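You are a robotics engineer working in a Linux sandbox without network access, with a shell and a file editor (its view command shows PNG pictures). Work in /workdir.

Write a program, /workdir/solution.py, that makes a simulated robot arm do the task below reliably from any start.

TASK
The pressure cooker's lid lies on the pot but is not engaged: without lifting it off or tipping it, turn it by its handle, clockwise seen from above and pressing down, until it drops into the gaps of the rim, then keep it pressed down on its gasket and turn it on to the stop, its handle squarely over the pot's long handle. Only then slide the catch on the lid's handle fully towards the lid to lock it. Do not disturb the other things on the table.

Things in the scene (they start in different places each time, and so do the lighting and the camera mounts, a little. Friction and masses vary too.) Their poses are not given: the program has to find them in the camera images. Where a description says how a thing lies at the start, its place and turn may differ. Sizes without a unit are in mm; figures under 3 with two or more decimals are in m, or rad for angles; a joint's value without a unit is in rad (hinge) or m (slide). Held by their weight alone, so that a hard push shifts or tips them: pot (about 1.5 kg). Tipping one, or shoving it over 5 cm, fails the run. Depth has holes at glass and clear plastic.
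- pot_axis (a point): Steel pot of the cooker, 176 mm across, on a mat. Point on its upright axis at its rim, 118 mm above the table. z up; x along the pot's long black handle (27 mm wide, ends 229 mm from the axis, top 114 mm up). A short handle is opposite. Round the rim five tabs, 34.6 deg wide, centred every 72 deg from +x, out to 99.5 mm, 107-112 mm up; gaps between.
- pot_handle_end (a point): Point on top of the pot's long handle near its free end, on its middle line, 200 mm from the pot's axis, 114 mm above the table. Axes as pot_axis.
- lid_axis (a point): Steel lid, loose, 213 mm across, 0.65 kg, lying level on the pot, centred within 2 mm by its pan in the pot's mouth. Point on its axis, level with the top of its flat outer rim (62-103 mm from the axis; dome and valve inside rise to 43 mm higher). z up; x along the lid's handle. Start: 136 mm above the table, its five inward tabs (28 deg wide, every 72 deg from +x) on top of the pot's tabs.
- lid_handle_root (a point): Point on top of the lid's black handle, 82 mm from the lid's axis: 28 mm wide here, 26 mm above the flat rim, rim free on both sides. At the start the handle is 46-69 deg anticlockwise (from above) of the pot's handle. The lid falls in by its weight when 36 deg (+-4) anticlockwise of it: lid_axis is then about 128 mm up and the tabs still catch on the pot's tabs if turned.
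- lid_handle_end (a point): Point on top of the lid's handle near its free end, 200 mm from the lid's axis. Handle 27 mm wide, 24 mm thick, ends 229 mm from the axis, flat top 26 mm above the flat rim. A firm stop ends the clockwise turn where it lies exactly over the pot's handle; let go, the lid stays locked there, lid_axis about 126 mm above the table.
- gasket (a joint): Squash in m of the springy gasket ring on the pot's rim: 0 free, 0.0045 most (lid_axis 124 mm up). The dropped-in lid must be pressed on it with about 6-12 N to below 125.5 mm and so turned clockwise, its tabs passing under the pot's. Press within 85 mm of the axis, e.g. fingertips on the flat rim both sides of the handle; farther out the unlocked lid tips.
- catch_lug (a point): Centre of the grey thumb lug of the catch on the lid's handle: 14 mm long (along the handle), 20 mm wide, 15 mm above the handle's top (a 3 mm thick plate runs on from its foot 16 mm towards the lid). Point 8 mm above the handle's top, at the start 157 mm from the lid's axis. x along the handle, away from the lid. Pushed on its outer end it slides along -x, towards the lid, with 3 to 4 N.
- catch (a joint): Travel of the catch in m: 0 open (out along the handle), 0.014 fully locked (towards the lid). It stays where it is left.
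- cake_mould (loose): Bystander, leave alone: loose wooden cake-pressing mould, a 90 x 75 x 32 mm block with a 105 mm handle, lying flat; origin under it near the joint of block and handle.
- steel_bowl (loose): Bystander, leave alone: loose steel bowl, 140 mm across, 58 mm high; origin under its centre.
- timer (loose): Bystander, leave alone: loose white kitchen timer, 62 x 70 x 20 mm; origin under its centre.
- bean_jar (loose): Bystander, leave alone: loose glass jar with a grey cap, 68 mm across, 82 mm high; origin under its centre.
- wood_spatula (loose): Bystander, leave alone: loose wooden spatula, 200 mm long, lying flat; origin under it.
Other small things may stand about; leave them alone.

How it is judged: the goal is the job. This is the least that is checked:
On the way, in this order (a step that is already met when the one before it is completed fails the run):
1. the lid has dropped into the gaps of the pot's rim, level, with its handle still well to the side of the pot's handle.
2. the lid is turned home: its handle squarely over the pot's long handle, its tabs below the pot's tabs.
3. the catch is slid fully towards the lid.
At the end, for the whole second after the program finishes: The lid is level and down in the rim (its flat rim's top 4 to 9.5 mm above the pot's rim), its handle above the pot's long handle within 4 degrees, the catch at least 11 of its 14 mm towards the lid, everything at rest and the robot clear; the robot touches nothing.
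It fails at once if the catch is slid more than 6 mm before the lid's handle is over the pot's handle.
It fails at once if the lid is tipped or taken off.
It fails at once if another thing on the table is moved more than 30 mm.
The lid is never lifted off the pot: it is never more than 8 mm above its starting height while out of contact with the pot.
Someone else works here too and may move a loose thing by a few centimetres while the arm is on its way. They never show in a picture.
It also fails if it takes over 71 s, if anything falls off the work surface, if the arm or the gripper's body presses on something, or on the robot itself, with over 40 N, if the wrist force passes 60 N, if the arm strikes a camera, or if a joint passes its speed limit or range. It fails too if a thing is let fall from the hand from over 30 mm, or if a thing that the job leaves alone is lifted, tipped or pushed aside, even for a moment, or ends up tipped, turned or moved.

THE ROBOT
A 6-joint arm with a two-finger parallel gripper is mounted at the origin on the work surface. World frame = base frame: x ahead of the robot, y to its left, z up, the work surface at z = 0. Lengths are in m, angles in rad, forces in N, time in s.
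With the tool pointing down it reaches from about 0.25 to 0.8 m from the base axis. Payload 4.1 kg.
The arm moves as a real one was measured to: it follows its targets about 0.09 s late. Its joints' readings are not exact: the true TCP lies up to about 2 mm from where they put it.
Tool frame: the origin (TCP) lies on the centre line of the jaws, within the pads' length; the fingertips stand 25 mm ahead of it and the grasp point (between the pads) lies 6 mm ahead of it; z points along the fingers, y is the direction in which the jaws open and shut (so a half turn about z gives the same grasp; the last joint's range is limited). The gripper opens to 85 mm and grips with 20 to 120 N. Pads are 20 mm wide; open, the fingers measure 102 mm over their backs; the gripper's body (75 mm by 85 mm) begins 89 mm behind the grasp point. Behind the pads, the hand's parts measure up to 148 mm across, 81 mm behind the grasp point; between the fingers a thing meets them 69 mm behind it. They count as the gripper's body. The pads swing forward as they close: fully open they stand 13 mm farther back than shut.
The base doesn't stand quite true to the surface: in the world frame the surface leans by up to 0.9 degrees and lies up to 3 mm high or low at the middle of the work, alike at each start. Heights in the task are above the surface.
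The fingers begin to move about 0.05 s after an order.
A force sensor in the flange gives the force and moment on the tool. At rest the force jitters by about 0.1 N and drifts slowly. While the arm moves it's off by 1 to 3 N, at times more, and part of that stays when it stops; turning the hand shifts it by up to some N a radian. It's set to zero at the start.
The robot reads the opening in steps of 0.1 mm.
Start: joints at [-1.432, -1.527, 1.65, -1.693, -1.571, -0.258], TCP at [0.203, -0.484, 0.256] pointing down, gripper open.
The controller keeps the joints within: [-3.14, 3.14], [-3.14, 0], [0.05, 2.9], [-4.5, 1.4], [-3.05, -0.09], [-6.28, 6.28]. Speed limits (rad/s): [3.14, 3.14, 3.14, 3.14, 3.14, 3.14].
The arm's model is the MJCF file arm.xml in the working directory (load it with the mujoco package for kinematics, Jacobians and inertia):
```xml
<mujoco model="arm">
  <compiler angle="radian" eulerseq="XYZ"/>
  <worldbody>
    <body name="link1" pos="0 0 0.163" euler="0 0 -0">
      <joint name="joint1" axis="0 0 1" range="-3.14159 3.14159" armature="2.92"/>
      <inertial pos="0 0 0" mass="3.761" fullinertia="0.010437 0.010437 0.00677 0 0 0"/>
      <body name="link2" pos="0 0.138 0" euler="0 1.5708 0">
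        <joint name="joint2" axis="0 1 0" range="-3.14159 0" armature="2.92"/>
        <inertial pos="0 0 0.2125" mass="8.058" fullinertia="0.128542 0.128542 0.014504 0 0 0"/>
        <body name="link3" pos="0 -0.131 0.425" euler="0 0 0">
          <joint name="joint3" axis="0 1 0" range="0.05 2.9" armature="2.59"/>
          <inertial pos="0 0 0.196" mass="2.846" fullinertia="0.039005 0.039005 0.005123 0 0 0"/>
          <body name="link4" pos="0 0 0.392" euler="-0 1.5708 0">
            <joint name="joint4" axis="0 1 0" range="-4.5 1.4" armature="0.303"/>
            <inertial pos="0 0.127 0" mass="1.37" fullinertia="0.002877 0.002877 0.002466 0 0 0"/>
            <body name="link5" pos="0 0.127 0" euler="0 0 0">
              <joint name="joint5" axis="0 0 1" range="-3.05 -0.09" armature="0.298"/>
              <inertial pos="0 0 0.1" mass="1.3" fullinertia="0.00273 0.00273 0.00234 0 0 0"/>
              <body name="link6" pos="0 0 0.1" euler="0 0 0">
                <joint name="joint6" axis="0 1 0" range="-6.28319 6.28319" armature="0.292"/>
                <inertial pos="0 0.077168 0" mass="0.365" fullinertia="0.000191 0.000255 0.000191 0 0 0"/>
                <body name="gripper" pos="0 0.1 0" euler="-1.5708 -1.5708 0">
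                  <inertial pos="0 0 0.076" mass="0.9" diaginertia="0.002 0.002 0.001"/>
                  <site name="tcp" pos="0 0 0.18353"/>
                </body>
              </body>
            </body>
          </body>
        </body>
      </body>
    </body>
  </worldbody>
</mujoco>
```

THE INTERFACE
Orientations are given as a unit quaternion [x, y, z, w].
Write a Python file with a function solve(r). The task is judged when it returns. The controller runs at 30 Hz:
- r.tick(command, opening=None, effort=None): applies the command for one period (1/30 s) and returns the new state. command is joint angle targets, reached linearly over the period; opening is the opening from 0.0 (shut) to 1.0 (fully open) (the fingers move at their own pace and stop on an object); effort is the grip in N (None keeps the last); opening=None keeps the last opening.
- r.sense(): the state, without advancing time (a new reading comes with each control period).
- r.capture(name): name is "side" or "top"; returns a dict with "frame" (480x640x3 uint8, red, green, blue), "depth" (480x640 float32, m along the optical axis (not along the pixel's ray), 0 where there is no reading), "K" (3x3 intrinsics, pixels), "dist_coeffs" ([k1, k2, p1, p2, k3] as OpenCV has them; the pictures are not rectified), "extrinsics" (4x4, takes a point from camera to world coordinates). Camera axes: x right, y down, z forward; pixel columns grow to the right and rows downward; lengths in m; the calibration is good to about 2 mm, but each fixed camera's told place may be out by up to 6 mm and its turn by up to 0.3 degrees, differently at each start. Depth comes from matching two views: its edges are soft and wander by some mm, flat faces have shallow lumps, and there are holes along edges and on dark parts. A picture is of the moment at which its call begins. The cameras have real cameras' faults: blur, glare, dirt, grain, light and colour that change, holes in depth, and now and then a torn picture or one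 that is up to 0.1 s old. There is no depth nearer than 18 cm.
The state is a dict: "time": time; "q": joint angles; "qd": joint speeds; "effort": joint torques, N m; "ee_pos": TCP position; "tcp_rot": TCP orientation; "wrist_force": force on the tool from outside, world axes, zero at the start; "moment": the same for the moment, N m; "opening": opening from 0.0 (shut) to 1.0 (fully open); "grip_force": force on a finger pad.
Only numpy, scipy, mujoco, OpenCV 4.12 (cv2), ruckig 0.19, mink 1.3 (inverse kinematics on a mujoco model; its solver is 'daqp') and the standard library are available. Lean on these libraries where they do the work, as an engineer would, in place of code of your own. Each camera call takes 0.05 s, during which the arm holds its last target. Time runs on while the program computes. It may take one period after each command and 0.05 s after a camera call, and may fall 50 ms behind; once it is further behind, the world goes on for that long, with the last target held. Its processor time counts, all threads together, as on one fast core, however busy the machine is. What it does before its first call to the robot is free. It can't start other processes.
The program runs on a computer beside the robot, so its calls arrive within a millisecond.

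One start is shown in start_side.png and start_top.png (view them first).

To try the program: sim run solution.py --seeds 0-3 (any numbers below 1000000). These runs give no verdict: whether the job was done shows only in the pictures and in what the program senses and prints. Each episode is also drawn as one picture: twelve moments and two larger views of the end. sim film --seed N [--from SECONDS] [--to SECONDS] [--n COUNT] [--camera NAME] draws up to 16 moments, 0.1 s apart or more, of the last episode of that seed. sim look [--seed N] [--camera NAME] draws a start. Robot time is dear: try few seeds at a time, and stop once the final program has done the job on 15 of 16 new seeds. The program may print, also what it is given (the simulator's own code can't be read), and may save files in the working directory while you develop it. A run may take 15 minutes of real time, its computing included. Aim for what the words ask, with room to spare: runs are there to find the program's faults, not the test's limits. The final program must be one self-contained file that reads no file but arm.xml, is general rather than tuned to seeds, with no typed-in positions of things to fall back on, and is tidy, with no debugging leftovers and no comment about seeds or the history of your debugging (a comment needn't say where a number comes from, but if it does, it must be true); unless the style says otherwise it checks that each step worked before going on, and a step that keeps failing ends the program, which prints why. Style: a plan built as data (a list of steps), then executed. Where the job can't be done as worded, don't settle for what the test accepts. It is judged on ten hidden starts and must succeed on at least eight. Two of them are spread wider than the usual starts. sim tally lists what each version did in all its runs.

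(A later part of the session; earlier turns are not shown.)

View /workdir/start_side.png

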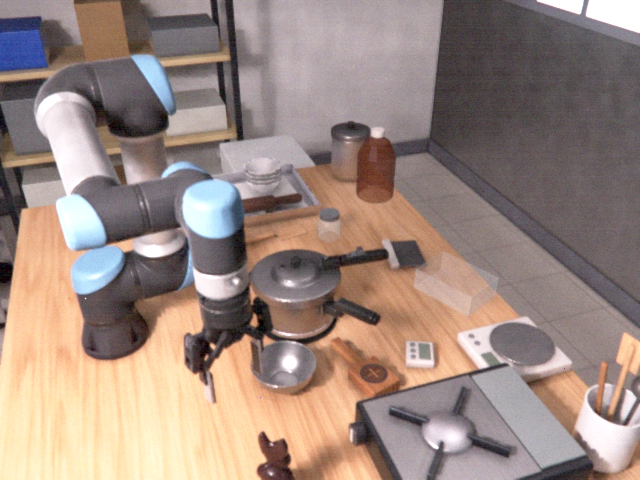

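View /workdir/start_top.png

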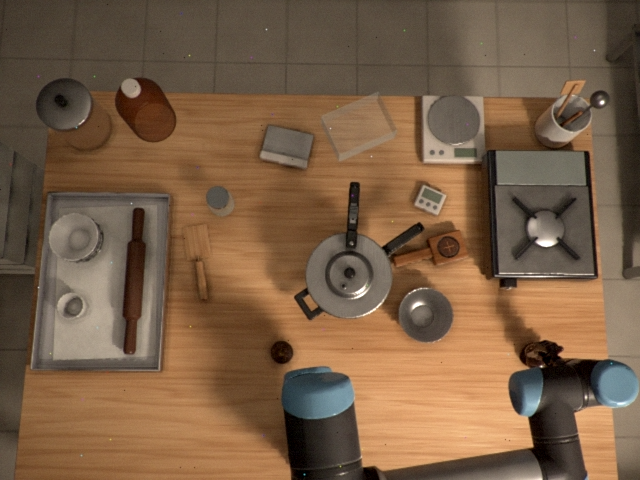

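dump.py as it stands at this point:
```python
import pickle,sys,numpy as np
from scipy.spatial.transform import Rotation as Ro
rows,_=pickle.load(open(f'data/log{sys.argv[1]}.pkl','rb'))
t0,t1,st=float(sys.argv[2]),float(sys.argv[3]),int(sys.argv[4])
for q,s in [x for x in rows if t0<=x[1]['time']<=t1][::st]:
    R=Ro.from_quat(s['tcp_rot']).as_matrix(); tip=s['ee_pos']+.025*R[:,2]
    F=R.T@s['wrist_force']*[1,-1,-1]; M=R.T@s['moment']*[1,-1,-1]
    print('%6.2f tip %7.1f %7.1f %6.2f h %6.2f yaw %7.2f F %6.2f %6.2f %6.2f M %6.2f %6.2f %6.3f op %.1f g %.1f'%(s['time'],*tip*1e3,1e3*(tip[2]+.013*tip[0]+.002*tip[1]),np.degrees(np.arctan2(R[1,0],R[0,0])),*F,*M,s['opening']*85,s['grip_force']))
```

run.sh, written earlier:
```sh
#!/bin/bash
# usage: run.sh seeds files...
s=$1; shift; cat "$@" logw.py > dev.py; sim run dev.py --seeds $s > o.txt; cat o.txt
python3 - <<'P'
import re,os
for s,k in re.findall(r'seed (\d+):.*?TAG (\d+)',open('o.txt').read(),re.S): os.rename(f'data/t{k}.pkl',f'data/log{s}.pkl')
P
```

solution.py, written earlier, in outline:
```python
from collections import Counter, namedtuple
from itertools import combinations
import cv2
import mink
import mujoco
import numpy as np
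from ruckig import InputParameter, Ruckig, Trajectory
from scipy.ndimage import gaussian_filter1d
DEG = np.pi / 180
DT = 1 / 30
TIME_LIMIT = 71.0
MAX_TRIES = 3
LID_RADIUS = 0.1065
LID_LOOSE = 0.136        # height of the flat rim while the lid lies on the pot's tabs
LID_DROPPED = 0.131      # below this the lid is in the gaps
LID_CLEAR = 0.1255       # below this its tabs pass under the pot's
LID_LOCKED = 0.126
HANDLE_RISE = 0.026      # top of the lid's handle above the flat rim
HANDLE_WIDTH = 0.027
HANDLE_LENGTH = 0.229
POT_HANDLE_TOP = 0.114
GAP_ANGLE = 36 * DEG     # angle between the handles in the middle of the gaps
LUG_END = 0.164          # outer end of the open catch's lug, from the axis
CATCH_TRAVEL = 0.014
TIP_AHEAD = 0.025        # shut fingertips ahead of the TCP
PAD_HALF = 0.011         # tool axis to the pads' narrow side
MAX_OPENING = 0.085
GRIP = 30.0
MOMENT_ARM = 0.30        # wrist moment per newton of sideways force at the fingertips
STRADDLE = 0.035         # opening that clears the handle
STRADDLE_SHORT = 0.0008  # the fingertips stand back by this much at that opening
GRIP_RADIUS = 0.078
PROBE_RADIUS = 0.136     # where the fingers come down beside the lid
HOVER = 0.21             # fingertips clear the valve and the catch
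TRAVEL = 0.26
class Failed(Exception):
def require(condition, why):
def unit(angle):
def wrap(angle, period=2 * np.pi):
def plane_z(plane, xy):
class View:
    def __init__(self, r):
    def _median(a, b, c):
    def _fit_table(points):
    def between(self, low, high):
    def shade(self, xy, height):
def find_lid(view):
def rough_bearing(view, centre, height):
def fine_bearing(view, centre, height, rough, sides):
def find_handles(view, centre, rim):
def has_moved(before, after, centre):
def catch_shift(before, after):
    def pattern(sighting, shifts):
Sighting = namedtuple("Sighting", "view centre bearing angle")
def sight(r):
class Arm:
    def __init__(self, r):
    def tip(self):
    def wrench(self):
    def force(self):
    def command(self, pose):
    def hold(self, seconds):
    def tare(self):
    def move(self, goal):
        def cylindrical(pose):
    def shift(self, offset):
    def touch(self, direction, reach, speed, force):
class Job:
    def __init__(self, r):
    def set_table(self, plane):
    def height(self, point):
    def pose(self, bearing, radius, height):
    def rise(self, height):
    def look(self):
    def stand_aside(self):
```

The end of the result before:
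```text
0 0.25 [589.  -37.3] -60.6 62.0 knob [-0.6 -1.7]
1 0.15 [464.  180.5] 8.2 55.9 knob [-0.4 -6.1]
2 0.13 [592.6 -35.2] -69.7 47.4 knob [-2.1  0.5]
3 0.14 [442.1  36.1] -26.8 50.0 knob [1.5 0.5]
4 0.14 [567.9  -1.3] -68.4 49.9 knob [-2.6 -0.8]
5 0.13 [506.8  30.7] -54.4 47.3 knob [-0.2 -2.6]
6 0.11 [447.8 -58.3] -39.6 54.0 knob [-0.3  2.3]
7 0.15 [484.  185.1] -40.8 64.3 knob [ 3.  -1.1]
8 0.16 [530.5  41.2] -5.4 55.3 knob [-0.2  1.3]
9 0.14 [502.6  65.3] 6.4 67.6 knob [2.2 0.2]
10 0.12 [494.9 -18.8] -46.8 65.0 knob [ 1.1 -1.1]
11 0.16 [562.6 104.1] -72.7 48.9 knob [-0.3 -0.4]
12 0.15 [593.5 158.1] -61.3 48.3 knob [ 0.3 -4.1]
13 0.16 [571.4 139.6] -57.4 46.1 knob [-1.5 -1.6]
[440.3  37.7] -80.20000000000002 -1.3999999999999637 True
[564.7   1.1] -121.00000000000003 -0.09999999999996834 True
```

```bash
cd /workdir; time ./run.sh 0-3 solution.py dbg.py
```

```text
seed 0: ran (57.25 s, 0.05 s of it while the program computed)
  peaks (forces smoothed over 0.04 s; joint_speed as a share of its limit): {'wrist_N': 8.35, 'joint_speed': 0.51}
  printed:
      0.2 find the cooker: angle 62.2 c [ 0.589 -0.038] brg -60.4
     20.4 feel the lid: angle 62.2 err [-5.1 -2.3] plane [-0.0136 -0.0048  0.0042]
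     24.4 grip the handle: angle 62.2 rim 135.79 tq 0.093 F [-0.2  0.9  3.2]
     27.0 turn into the gaps: angle 36.4 rim 131.00 tq 0.113 F [-0.3  0.4 -2.9]
     27.6 press on the gasket: angle 36.4 rim 124.73 tq -0.091 F [-2.3  0.6  7.1]
     31.8 turn to the stop: angle -1.1 rim 124.06 tq 0.511 F [1.1 0.  8.1]
     34.0 let go: angle -1.1 
     34.1 check the lid is home: angle -0.3 
     41.1 slide the catch: angle -0.3 
     41.3 check the catch: angle -0.2 shift -2.0 potturn -0.2 moved [-0.   2.4]
    check the catch: the catch has slid only -2.0 mm
     48.4 slide the catch: angle -0.2 
     48.5 check the catch: angle -0.2 shift -2.5 potturn 0.1 moved [-0.4  3.8]
    check the catch: the catch has slid only -2.5 mm
     55.5 slide the catch: angle -0.2 
     55.7 check the catch: angle -0.3 shift -1.0 potturn -0.0 moved [-0.3  2.9]
    check the catch: the catch has slid only -1.0 mm
    Giving up: 'check the catch' failed 3 times.
    TAG 298558
seed 1: ran (41.68 s, 0.05 s of it while the program computed)
  peaks (forces smoothed over 0.04 s; joint_speed as a share of its limit): {'wrist_N': 8.74, 'joint_speed': 0.41}
  printed:
      0.2 find the cooker: angle 55.7 c [0.463 0.18 ] brg 8.2
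     20.4 feel the lid: angle 55.7 err [ 6.3 -9. ] plane [-0.015  -0.0046  0.005 ]
     24.2 grip the handle: angle 55.7 rim 135.92 tq -0.103 F [-0.5 -0.2  2.6]
     26.3 turn into the gaps: angle 36.5 rim 130.81 tq 0.010 F [-0.1 -0.5 -3.9]
     26.9 press on the gasket: angle 36.5 rim 124.82 tq -0.062 F [-2.1 -0.3  7.4]
     31.1 turn to the stop: angle -1.1 rim 124.33 tq 0.234 F [-0.4  0.5  7.7]
     33.2 let go: angle -1.1 
     33.4 check the lid is home: angle -0.5 
     40.0 slide the catch: angle -0.5 
     40.2 check the catch: angle -0.5 shift 17.0 potturn 0.3 moved [-3.3 -0.5]
    The lid is turned home and the catch is locked.
    TAG 576570
seed 2: ran (55.92 s, 0.08 s of it while the program computed)
  peaks (forces smoothed over 0.04 s; joint_speed as a share of its limit): {'wrist_N': 9.28, 'joint_speed': 0.67}
  printed:
      0.2 find the cooker: angle 47.3 c [ 0.592 -0.035] brg -69.6
     20.9 feel the lid: angle 47.3 err [-6.6 -0.3] plane [-0.0137 -0.0047  0.0043]
     24.9 grip the handle: angle 47.3 rim 135.81 tq 0.075 F [-1.1  0.2  2.8]
     26.2 turn into the gaps: angle 36.5 rim 130.91 tq 0.094 F [-0.9  0.7 -3.3]
     26.8 press on the gasket: angle 36.5 rim 124.68 tq -0.082 F [-2.6  0.6  6.4]
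     30.9 turn to the stop: angle -1.1 rim 123.81 tq 0.383 F [0.2 1.  7.9]
     33.1 let go: angle -1.1 
     33.3 check the lid is home: angle -0.2 
     40.0 slide the catch: angle -0.2 
     40.2 check the catch: angle -0.2 shift 0.0 potturn -1.5 moved [-1.2  2.9]
    check the catch: the catch has slid only 0.0 mm
     47.0 slide the catch: angle -0.2 
     47.2 check the catch: angle -0.2 shift 0.0 potturn -1.3 moved [-1.5  3.9]
    check the catch: the catch has slid only 0.0 mm
     54.1 slide the catch: angle -0.2 
     54.3 check the catch: angle -0.2 shift -1.0 potturn -1.2 moved [-0.7  5.7]
    check the catch: the catch has slid only -1.0 mm
    Giving up: 'check the catch' failed 3 times.
    TAG 726536
seed 3: ran (10.05 s, 0.12 s of it while the program computed)
  peaks (forces smoothed over 0.04 s; joint_speed as a share of its limit): {'wrist_N': 1.72, 'joint_speed': 0.44}
  printed:
      0.2 find the cooker: angle 49.8 c [0.442 0.037] brg -27.0
      2.0 feel the lid: angle 49.8 err [0. 0.] plane [-0.0136 -0.0068  0.0127]
    feel the lid: the cooker has been moved
      3.4 find the cooker: angle 49.6 c [0.441 0.037] brg -26.8
      4.8 feel the lid: angle 49.6 err [0. 0.] plane [-0.0136 -0.0068  0.0127]
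    feel the lid: the cooker has been moved
      6.2 find the cooker: angle 50.0 c [0.442 0.036] brg -26.7
      7.5 feel the lid: angle 50.0 err [0. 0.] plane [-0.0136 -0.0068  0.0127]
    feel the lid: the cooker has been moved
    Giving up: 'feel the lid' failed 3 times.
    TAG 30670
seed 0 drawn, picture: /workdir/pics/film_21_0.png
seed 1 drawn, picture: /workdir/pics/film_21_1.png
seed 2 drawn, picture: /workdir/pics/film_21_2.png
seed 3 drawn, picture: /workdir/pics/film_21_3.png
4 run

real	3m31.911s
user	0m0.143s
sys	0m0.051s
```

```bash
cd /workdir; python3 dump.py 0 35.8 39.5 4; echo;python3 dump.py 1 35.2 38.5 4; echo; python3 dump.py 2 35.2 38.5 4;  cat > tp4.py <<'E'
from solution import *
import pickle
class R:
    def __init__(s,sh): s.it=iter([c for n,c in sh if n=='top'])
    def capture(s,n): return next(s.it)
rows=[]
for s in (0,1,2):
    r=R(pickle.load(open(f'data/log{s}.pkl','rb'))[1]); A=sight(r); View(r); row=[]
    for S in (A,sight(r),sight(r)):
        al,ac=np.meshgrid(np.arange(.05,.25,.0004),np.arange(-.03,.03,.0004))
        im=S.view.shade(S.centre+al[...,None]*unit(S.bearing)+ac[...,None]*unit(S.bearing+np.pi/2),.157 if S is not A else .167)
        im=cv2.cvtColor(cv2.normalize(im,None,0,255,cv2.NORM_MINMAX).astype(np.uint8),8)
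        for x in (.15,.164): cv2.line(im,(int((x-.05)/.0004),0),(int((x-.05)/.0004),30),(0,0,255))
        row.append(im)
    rows.append(np.hstack(row))
r=R(pickle.load(open(f'data/log3.pkl','rb'))[1]); A=sight(r); B=View(r)
col=lambda h: cv2.applyColorMap(np.clip(np.nan_to_num(h)/.25*255,0,255).astype(np.uint8),cv2.COLORMAP_TURBO)
hidden = cv2.dilate((B.height > 0.19).astype(np.uint8), np.ones((21, 21), np.uint8)) > 0
near = np.linalg.norm(A.view.xy - A.centre, axis=2) < HANDLE_LENGTH + 0.05
ch=(near & ~hidden & (np.abs(B.height - A.view.height) > 0.08))
b=col(B.height); b[ch]=255
top=np.vstack(rows); bot=np.zeros((480,top.shape[1],3),np.uint8); bot[:,:1280]=np.hstack([col(A.view.height),b])
cv2.imwrite('v.png',np.vstack([top,bot]))
E
python3 tp4.py
```

View /workdir/v.png

```text
 35.80 tip   481.8  -192.5 160.20 h 166.08 yaw -122.89 F   1.25   9.51  -1.54 M   0.34  -0.03  0.004 op 0.0 g 0.0
 35.93 tip   481.9  -192.6 156.66 h 162.54 yaw -122.89 F   1.47   9.37   0.11 M   0.35  -0.03  0.013 op 0.0 g 0.0
 36.07 tip   482.0  -192.7 156.61 h 162.49 yaw -122.89 F   0.99   9.84   0.46 M   0.35  -0.03  0.015 op 0.0 g 0.0
 36.20 tip   482.0  -192.7 156.62 h 162.50 yaw -122.89 F   1.42   9.89   0.80 M   0.35  -0.02  0.014 op 0.0 g 0.0
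 36.33 tip   482.3  -192.3 156.62 h 162.51 yaw -122.90 F   1.27   9.54   0.41 M   0.35  -0.03  0.017 op 0.0 g 0.0
 36.47 tip   482.9  -191.3 156.61 h 162.50 yaw -122.90 F   1.19   9.45   0.09 M   0.33  -0.02  0.016 op 0.0 g 0.0
 36.60 tip   483.5  -190.3 156.60 h 162.50 yaw -122.90 F   0.98   9.49   0.11 M   0.34  -0.02  0.012 op 0.0 g 0.0
 36.73 tip   484.2  -189.3 156.58 h 162.49 yaw -122.89 F   1.16   9.05  -0.36 M   0.33  -0.03  0.008 op 0.0 g 0.0
 36.87 tip   484.8  -188.3 156.57 h 162.50 yaw -122.89 F   1.32   9.68   0.02 M   0.36  -0.02  0.014 op 0.0 g 0.0
 37.00 tip   485.5  -187.3 156.55 h 162.49 yaw -122.89 F   0.87  10.04  -0.01 M   0.35  -0.01  0.020 op 0.0 g 0.0
 37.13 tip   486.1  -186.3 156.54 h 162.48 yaw -122.89 F   1.29  10.08  -0.19 M   0.36  -0.02  0.008 op 0.0 g 0.0
 37.27 tip   486.8  -185.3 156.53 h 162.48 yaw -122.89 F   1.61  10.48   0.20 M   0.37  -0.04  0.008 op 0.0 g 0.0
 37.40 tip   487.4  -184.2 156.51 h 162.48 yaw -122.89 F   1.41  10.46   0.07 M   0.37  -0.04  0.013 op 0.0 g 0.0
 37.53 tip   488.1  -183.2 156.49 h 162.47 yaw -122.89 F   1.51  10.47   0.01 M   0.38  -0.02  0.020 op 0.0 g 0.0
 37.67 tip   488.6  -182.5 156.50 h 162.49 yaw -122.91 F   4.84   9.96   0.35 M   0.27  -0.97  0.009 op 0.0 g 1.5
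 37.80 tip   489.2  -181.5 156.49 h 162.48 yaw -122.91 F   4.64   9.45   0.29 M   0.25  -0.96  0.008 op 0.0 g 1.5
 37.93 tip   489.9  -180.5 156.47 h 162.48 yaw -122.91 F   4.64   9.37   0.20 M   0.24  -0.95  0.009 op 0.0 g 1.5
 38.07 tip   490.5  -179.5 156.46 h 162.48 yaw -122.91 F   4.26   8.91  -0.06 M   0.21  -0.96  0.011 op 0.0 g 1.5
 38.20 tip   491.2  -178.5 156.45 h 162.48 yaw -122.91 F   4.77  10.13   0.47 M   0.25  -0.96  0.005 op 0.0 g 1.5
 38.33 tip   491.8  -177.5 156.43 h 162.47 yaw -122.91 F   3.91  10.55  -0.21 M   0.25  -0.94  0.013 op 0.0 g 1.5
 38.47 tip   492.5  -176.5 156.42 h 162.47 yaw -122.91 F   4.30  10.04   0.18 M   0.23  -0.95  0.013 op 0.0 g 1.5
 38.60 tip   493.1  -175.5 156.40 h 162.46 yaw -122.91 F   4.28   9.40  -0.24 M   0.21  -0.95  0.014 op 0.0 g 1.5
 38.73 tip   493.8  -174.5 156.39 h 162.46 yaw -122.91 F   3.79   9.33   0.03 M   0.20  -0.93  0.018 op 0.0 g 1.5
 38.87 tip   494.4  -173.5 156.37 h 162.45 yaw -122.91 F   4.20   9.48  -0.05 M   0.19  -0.95  0.020 op 0.0 g 1.5
 39.00 tip   495.1  -172.5 156.36 h 162.45 yaw -122.91 F   4.06   9.27   0.12 M   0.22  -0.93  0.014 op 0.0 g 1.5
 39.13 tip   495.7  -171.5 156.35 h 162.45 yaw -122.91 F   3.35   8.67   0.14 M   0.17  -0.92  0.019 op 0.0 g 1.5
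 39.27 tip   496.2  -170.8 156.36 h 162.47 yaw -122.92 F   6.00   9.20  -0.33 M   0.32  -1.59  0.011 op 0.0 g 2.6
 39.40 tip   496.2  -170.7 156.35 h 162.46 yaw -122.92 F   4.19  10.31  -0.33 M   0.51  -1.00  0.006 op -0.0 g 1.7

 35.20 tip   589.3    35.7 153.94 h 161.67 yaw  -48.31 F  -0.67   3.22   0.61 M   0.04  -0.02  0.049 op 0.0 g 0.0
 35.33 tip   589.3    35.7 153.97 h 161.70 yaw  -48.31 F  -0.69   2.90   0.71 M   0.04  -0.01  0.046 op 0.0 g 0.0
 35.47 tip   589.3    35.7 153.98 h 161.71 yaw  -48.31 F  -0.95   2.83   0.74 M   0.03  -0.03  0.043 op 0.0 g 0.0
 35.60 tip   588.8    36.2 153.97 h 161.69 yaw  -48.31 F  -0.38   2.85   0.54 M   0.04  -0.02  0.038 op 0.0 g 0.0
 35.73 tip   588.0    37.1 153.98 h 161.70 yaw  -48.31 F  -0.44   2.90   0.31 M   0.04  -0.02  0.041 op 0.0 g 0.0
 35.87 tip   587.2    38.0 154.00 h 161.71 yaw  -48.31 F  -0.92   2.98   0.49 M   0.04  -0.02  0.045 op 0.0 g 0.0
 36.00 tip   586.4    38.9 154.00 h 161.71 yaw  -48.31 F  -0.38   2.63   0.49 M   0.04  -0.02  0.038 op 0.0 g 0.0
 36.13 tip   585.6    39.8 154.02 h 161.71 yaw  -48.31 F  -0.30   2.79   0.29 M   0.04  -0.02  0.041 op 0.0 g 0.0
 36.27 tip   584.8    40.7 154.02 h 161.71 yaw  -48.31 F  -0.69   2.65   0.29 M   0.04  -0.02  0.041 op 0.0 g 0.0
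 36.40 tip   584.1    41.6 154.04 h 161.71 yaw  -48.31 F  -0.07   2.60   0.29 M   0.05  -0.02  0.046 op 0.0 g 0.0
 36.53 tip   583.2    42.5 154.04 h 161.71 yaw  -48.31 F  -0.18   2.88  -0.37 M   0.04  -0.01  0.045 op 0.0 g 0.0
 36.67 tip   582.6    43.1 154.08 h 161.74 yaw  -48.32 F   3.21   3.26  -1.38 M   0.22  -0.95  0.034 op 0.0 g 1.5
 36.80 tip   581.9    44.0 154.08 h 161.73 yaw  -48.32 F   3.15   3.09  -1.68 M   0.20  -0.96  0.042 op 0.0 g 1.5
 36.93 tip   581.1    44.9 154.09 h 161.73 yaw  -48.32 F   3.21   3.18  -1.03 M   0.18  -0.96  0.037 op 0.0 g 1.5
 37.07 tip   580.3    45.8 154.09 h 161.73 yaw  -48.32 F   3.32   3.22  -0.82 M   0.16  -0.97  0.039 op 0.0 g 1.5
 37.20 tip   579.5    46.7 154.11 h 161.74 yaw  -48.32 F   3.52   3.47  -1.64 M   0.15  -0.95  0.043 op 0.0 g 1.5
 37.33 tip   578.7    47.6 154.11 h 161.73 yaw  -48.32 F   3.09   3.28  -1.43 M   0.14  -0.96  0.039 op 0.0 g 1.5
 37.47 tip   577.9    48.5 154.13 h 161.74 yaw  -48.32 F   3.29   3.20  -1.25 M   0.12  -0.97  0.047 op 0.0 g 1.5
 37.60 tip   577.1    49.4 154.13 h 161.73 yaw  -48.32 F   3.08   3.32  -1.35 M   0.10  -0.96  0.035 op 0.0 g 1.5
 37.73 tip   576.2    50.3 154.13 h 161.73 yaw  -48.32 F   2.86   3.47  -1.42 M   0.09  -0.95  0.045 op 0.0 g 1.5
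 37.87 tip   575.4    51.1 154.14 h 161.73 yaw  -48.32 F   2.78   2.80  -1.69 M   0.07  -0.95  0.050 op 0.0 g 1.5
 38.00 tip   574.6    52.0 154.15 h 161.72 yaw  -48.32 F   2.91   3.34  -1.30 M   0.05  -0.95  0.045 op 0.0 g 1.5
 38.13 tip   573.8    52.9 154.16 h 161.72 yaw  -48.32 F   3.11   3.34  -1.44 M   0.03  -0.96  0.046 op 0.0 g 1.5
 38.27 tip   573.3    53.6 154.17 h 161.73 yaw  -48.32 F   4.20   3.32  -1.88 M   0.05  -1.25  0.058 op 0.0 g 2.0
 38.40 tip   573.6    53.2 154.14 h 161.70 yaw  -48.31 F   0.08   3.09  -0.43 M   0.05   0.07  0.053 op 0.0 g 0.0

 35.20 tip   496.5  -193.5 156.35 h 162.42 yaw -117.99 F   2.39  -1.00  -0.04 M   0.03   0.04  0.041 op 0.0 g 0.0
 35.33 tip   496.5  -193.6 156.37 h 162.44 yaw -117.99 F   2.08  -0.38  -0.19 M   0.03   0.04  0.032 op 0.0 g 0.0
 35.47 tip   496.6  -193.5 156.38 h 162.45 yaw -118.00 F   2.44  -0.84  -0.26 M   0.03   0.02  0.035 op 0.0 g 0.0
 35.60 tip   497.0  -192.6 156.37 h 162.45 yaw -118.00 F   2.66  -0.29  -0.23 M   0.03   0.04  0.039 op 0.0 g 0.0
 35.73 tip   497.6  -191.6 156.35 h 162.44 yaw -117.99 F   2.27  -0.27  -0.58 M   0.03   0.03  0.027 op 0.0 g 0.0
 35.87 tip   498.2  -190.5 156.34 h 162.43 yaw -117.99 F   1.68  -0.09  -0.22 M   0.03   0.03  0.034 op 0.0 g 0.0
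 36.00 tip   498.7  -189.5 156.33 h 162.43 yaw -117.99 F   1.81  -0.33   0.05 M   0.02   0.04  0.033 op 0.0 g 0.0
 36.13 tip   499.3  -188.4 156.32 h 162.44 yaw -117.99 F   2.29  -1.23  -0.20 M   0.04   0.04  0.043 op 0.0 g 0.0
 36.27 tip   499.8  -187.3 156.30 h 162.42 yaw -117.99 F   2.59  -1.27  -0.02 M   0.03   0.04  0.037 op 0.0 g 0.0
 36.40 tip   500.4  -186.3 156.29 h 162.42 yaw -117.99 F   2.86  -1.56  -0.49 M   0.03   0.04  0.051 op 0.0 g 0.0
 36.53 tip   500.8  -185.5 156.30 h 162.44 yaw -118.01 F   5.97  -1.10   0.24 M  -0.03  -0.89  0.044 op 0.0 g 1.5
 36.67 tip   501.4  -184.5 156.29 h 162.43 yaw -118.01 F   6.22  -0.85   0.25 M  -0.05  -0.89  0.049 op 0.0 g 1.5
 36.80 tip   501.9  -183.4 156.27 h 162.43 yaw -118.01 F   5.59  -0.87  -0.12 M  -0.06  -0.89  0.036 op 0.0 g 1.5
 36.93 tip   502.5  -182.4 156.26 h 162.43 yaw -118.01 F   5.61  -0.96   0.05 M  -0.07  -0.89  0.039 op 0.0 g 1.5
 37.07 tip   503.1  -181.3 156.25 h 162.43 yaw -118.01 F   5.22  -0.89   0.00 M  -0.07  -0.89  0.039 op 0.0 g 1.5
 37.20 tip   503.6  -180.3 156.24 h 162.42 yaw -118.01 F   5.55  -0.88  -0.06 M  -0.09  -0.89  0.030 op 0.0 g 1.5
 37.33 tip   504.2  -179.2 156.23 h 162.42 yaw -118.01 F   4.97  -1.13   0.28 M  -0.09  -0.90  0.033 op 0.0 g 1.5
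 37.47 tip   504.7  -178.1 156.21 h 162.42 yaw -118.01 F   4.99  -1.44  -0.12 M  -0.10  -0.89  0.027 op 0.0 g 1.5
 37.60 tip   505.3  -177.1 156.20 h 162.41 yaw -118.01 F   5.49  -0.73   0.58 M  -0.12  -0.89  0.043 op 0.0 g 1.5
 37.73 tip   505.9  -176.0 156.18 h 162.41 yaw -118.01 F   5.51  -1.17   0.43 M  -0.10  -0.89  0.034 op 0.0 g 1.5
 37.87 tip   506.4  -175.0 156.17 h 162.40 yaw -118.01 F   5.63  -0.54   0.67 M  -0.12  -0.89  0.036 op 0.0 g 1.5
 38.00 tip   507.0  -173.9 156.16 h 162.40 yaw -118.01 F   5.74  -1.47   0.76 M  -0.13  -0.89  0.039 op 0.0 g 1.5
 38.13 tip   507.5  -173.1 156.17 h 162.42 yaw -118.02 F   7.40  -0.54  -0.19 M   0.01  -1.42  0.034 op 0.0 g 2.4
 38.27 tip   507.7  -172.7 156.16 h 162.41 yaw -118.02 F   7.32  -0.56  -0.39 M   0.06  -1.35  0.035 op 0.0 g 2.3
 38.40 tip   506.7  -174.5 156.13 h 162.37 yaw -117.99 F   2.72  -0.64  -0.12 M   0.03   0.03  0.044 op 0.0 g 0.0
```

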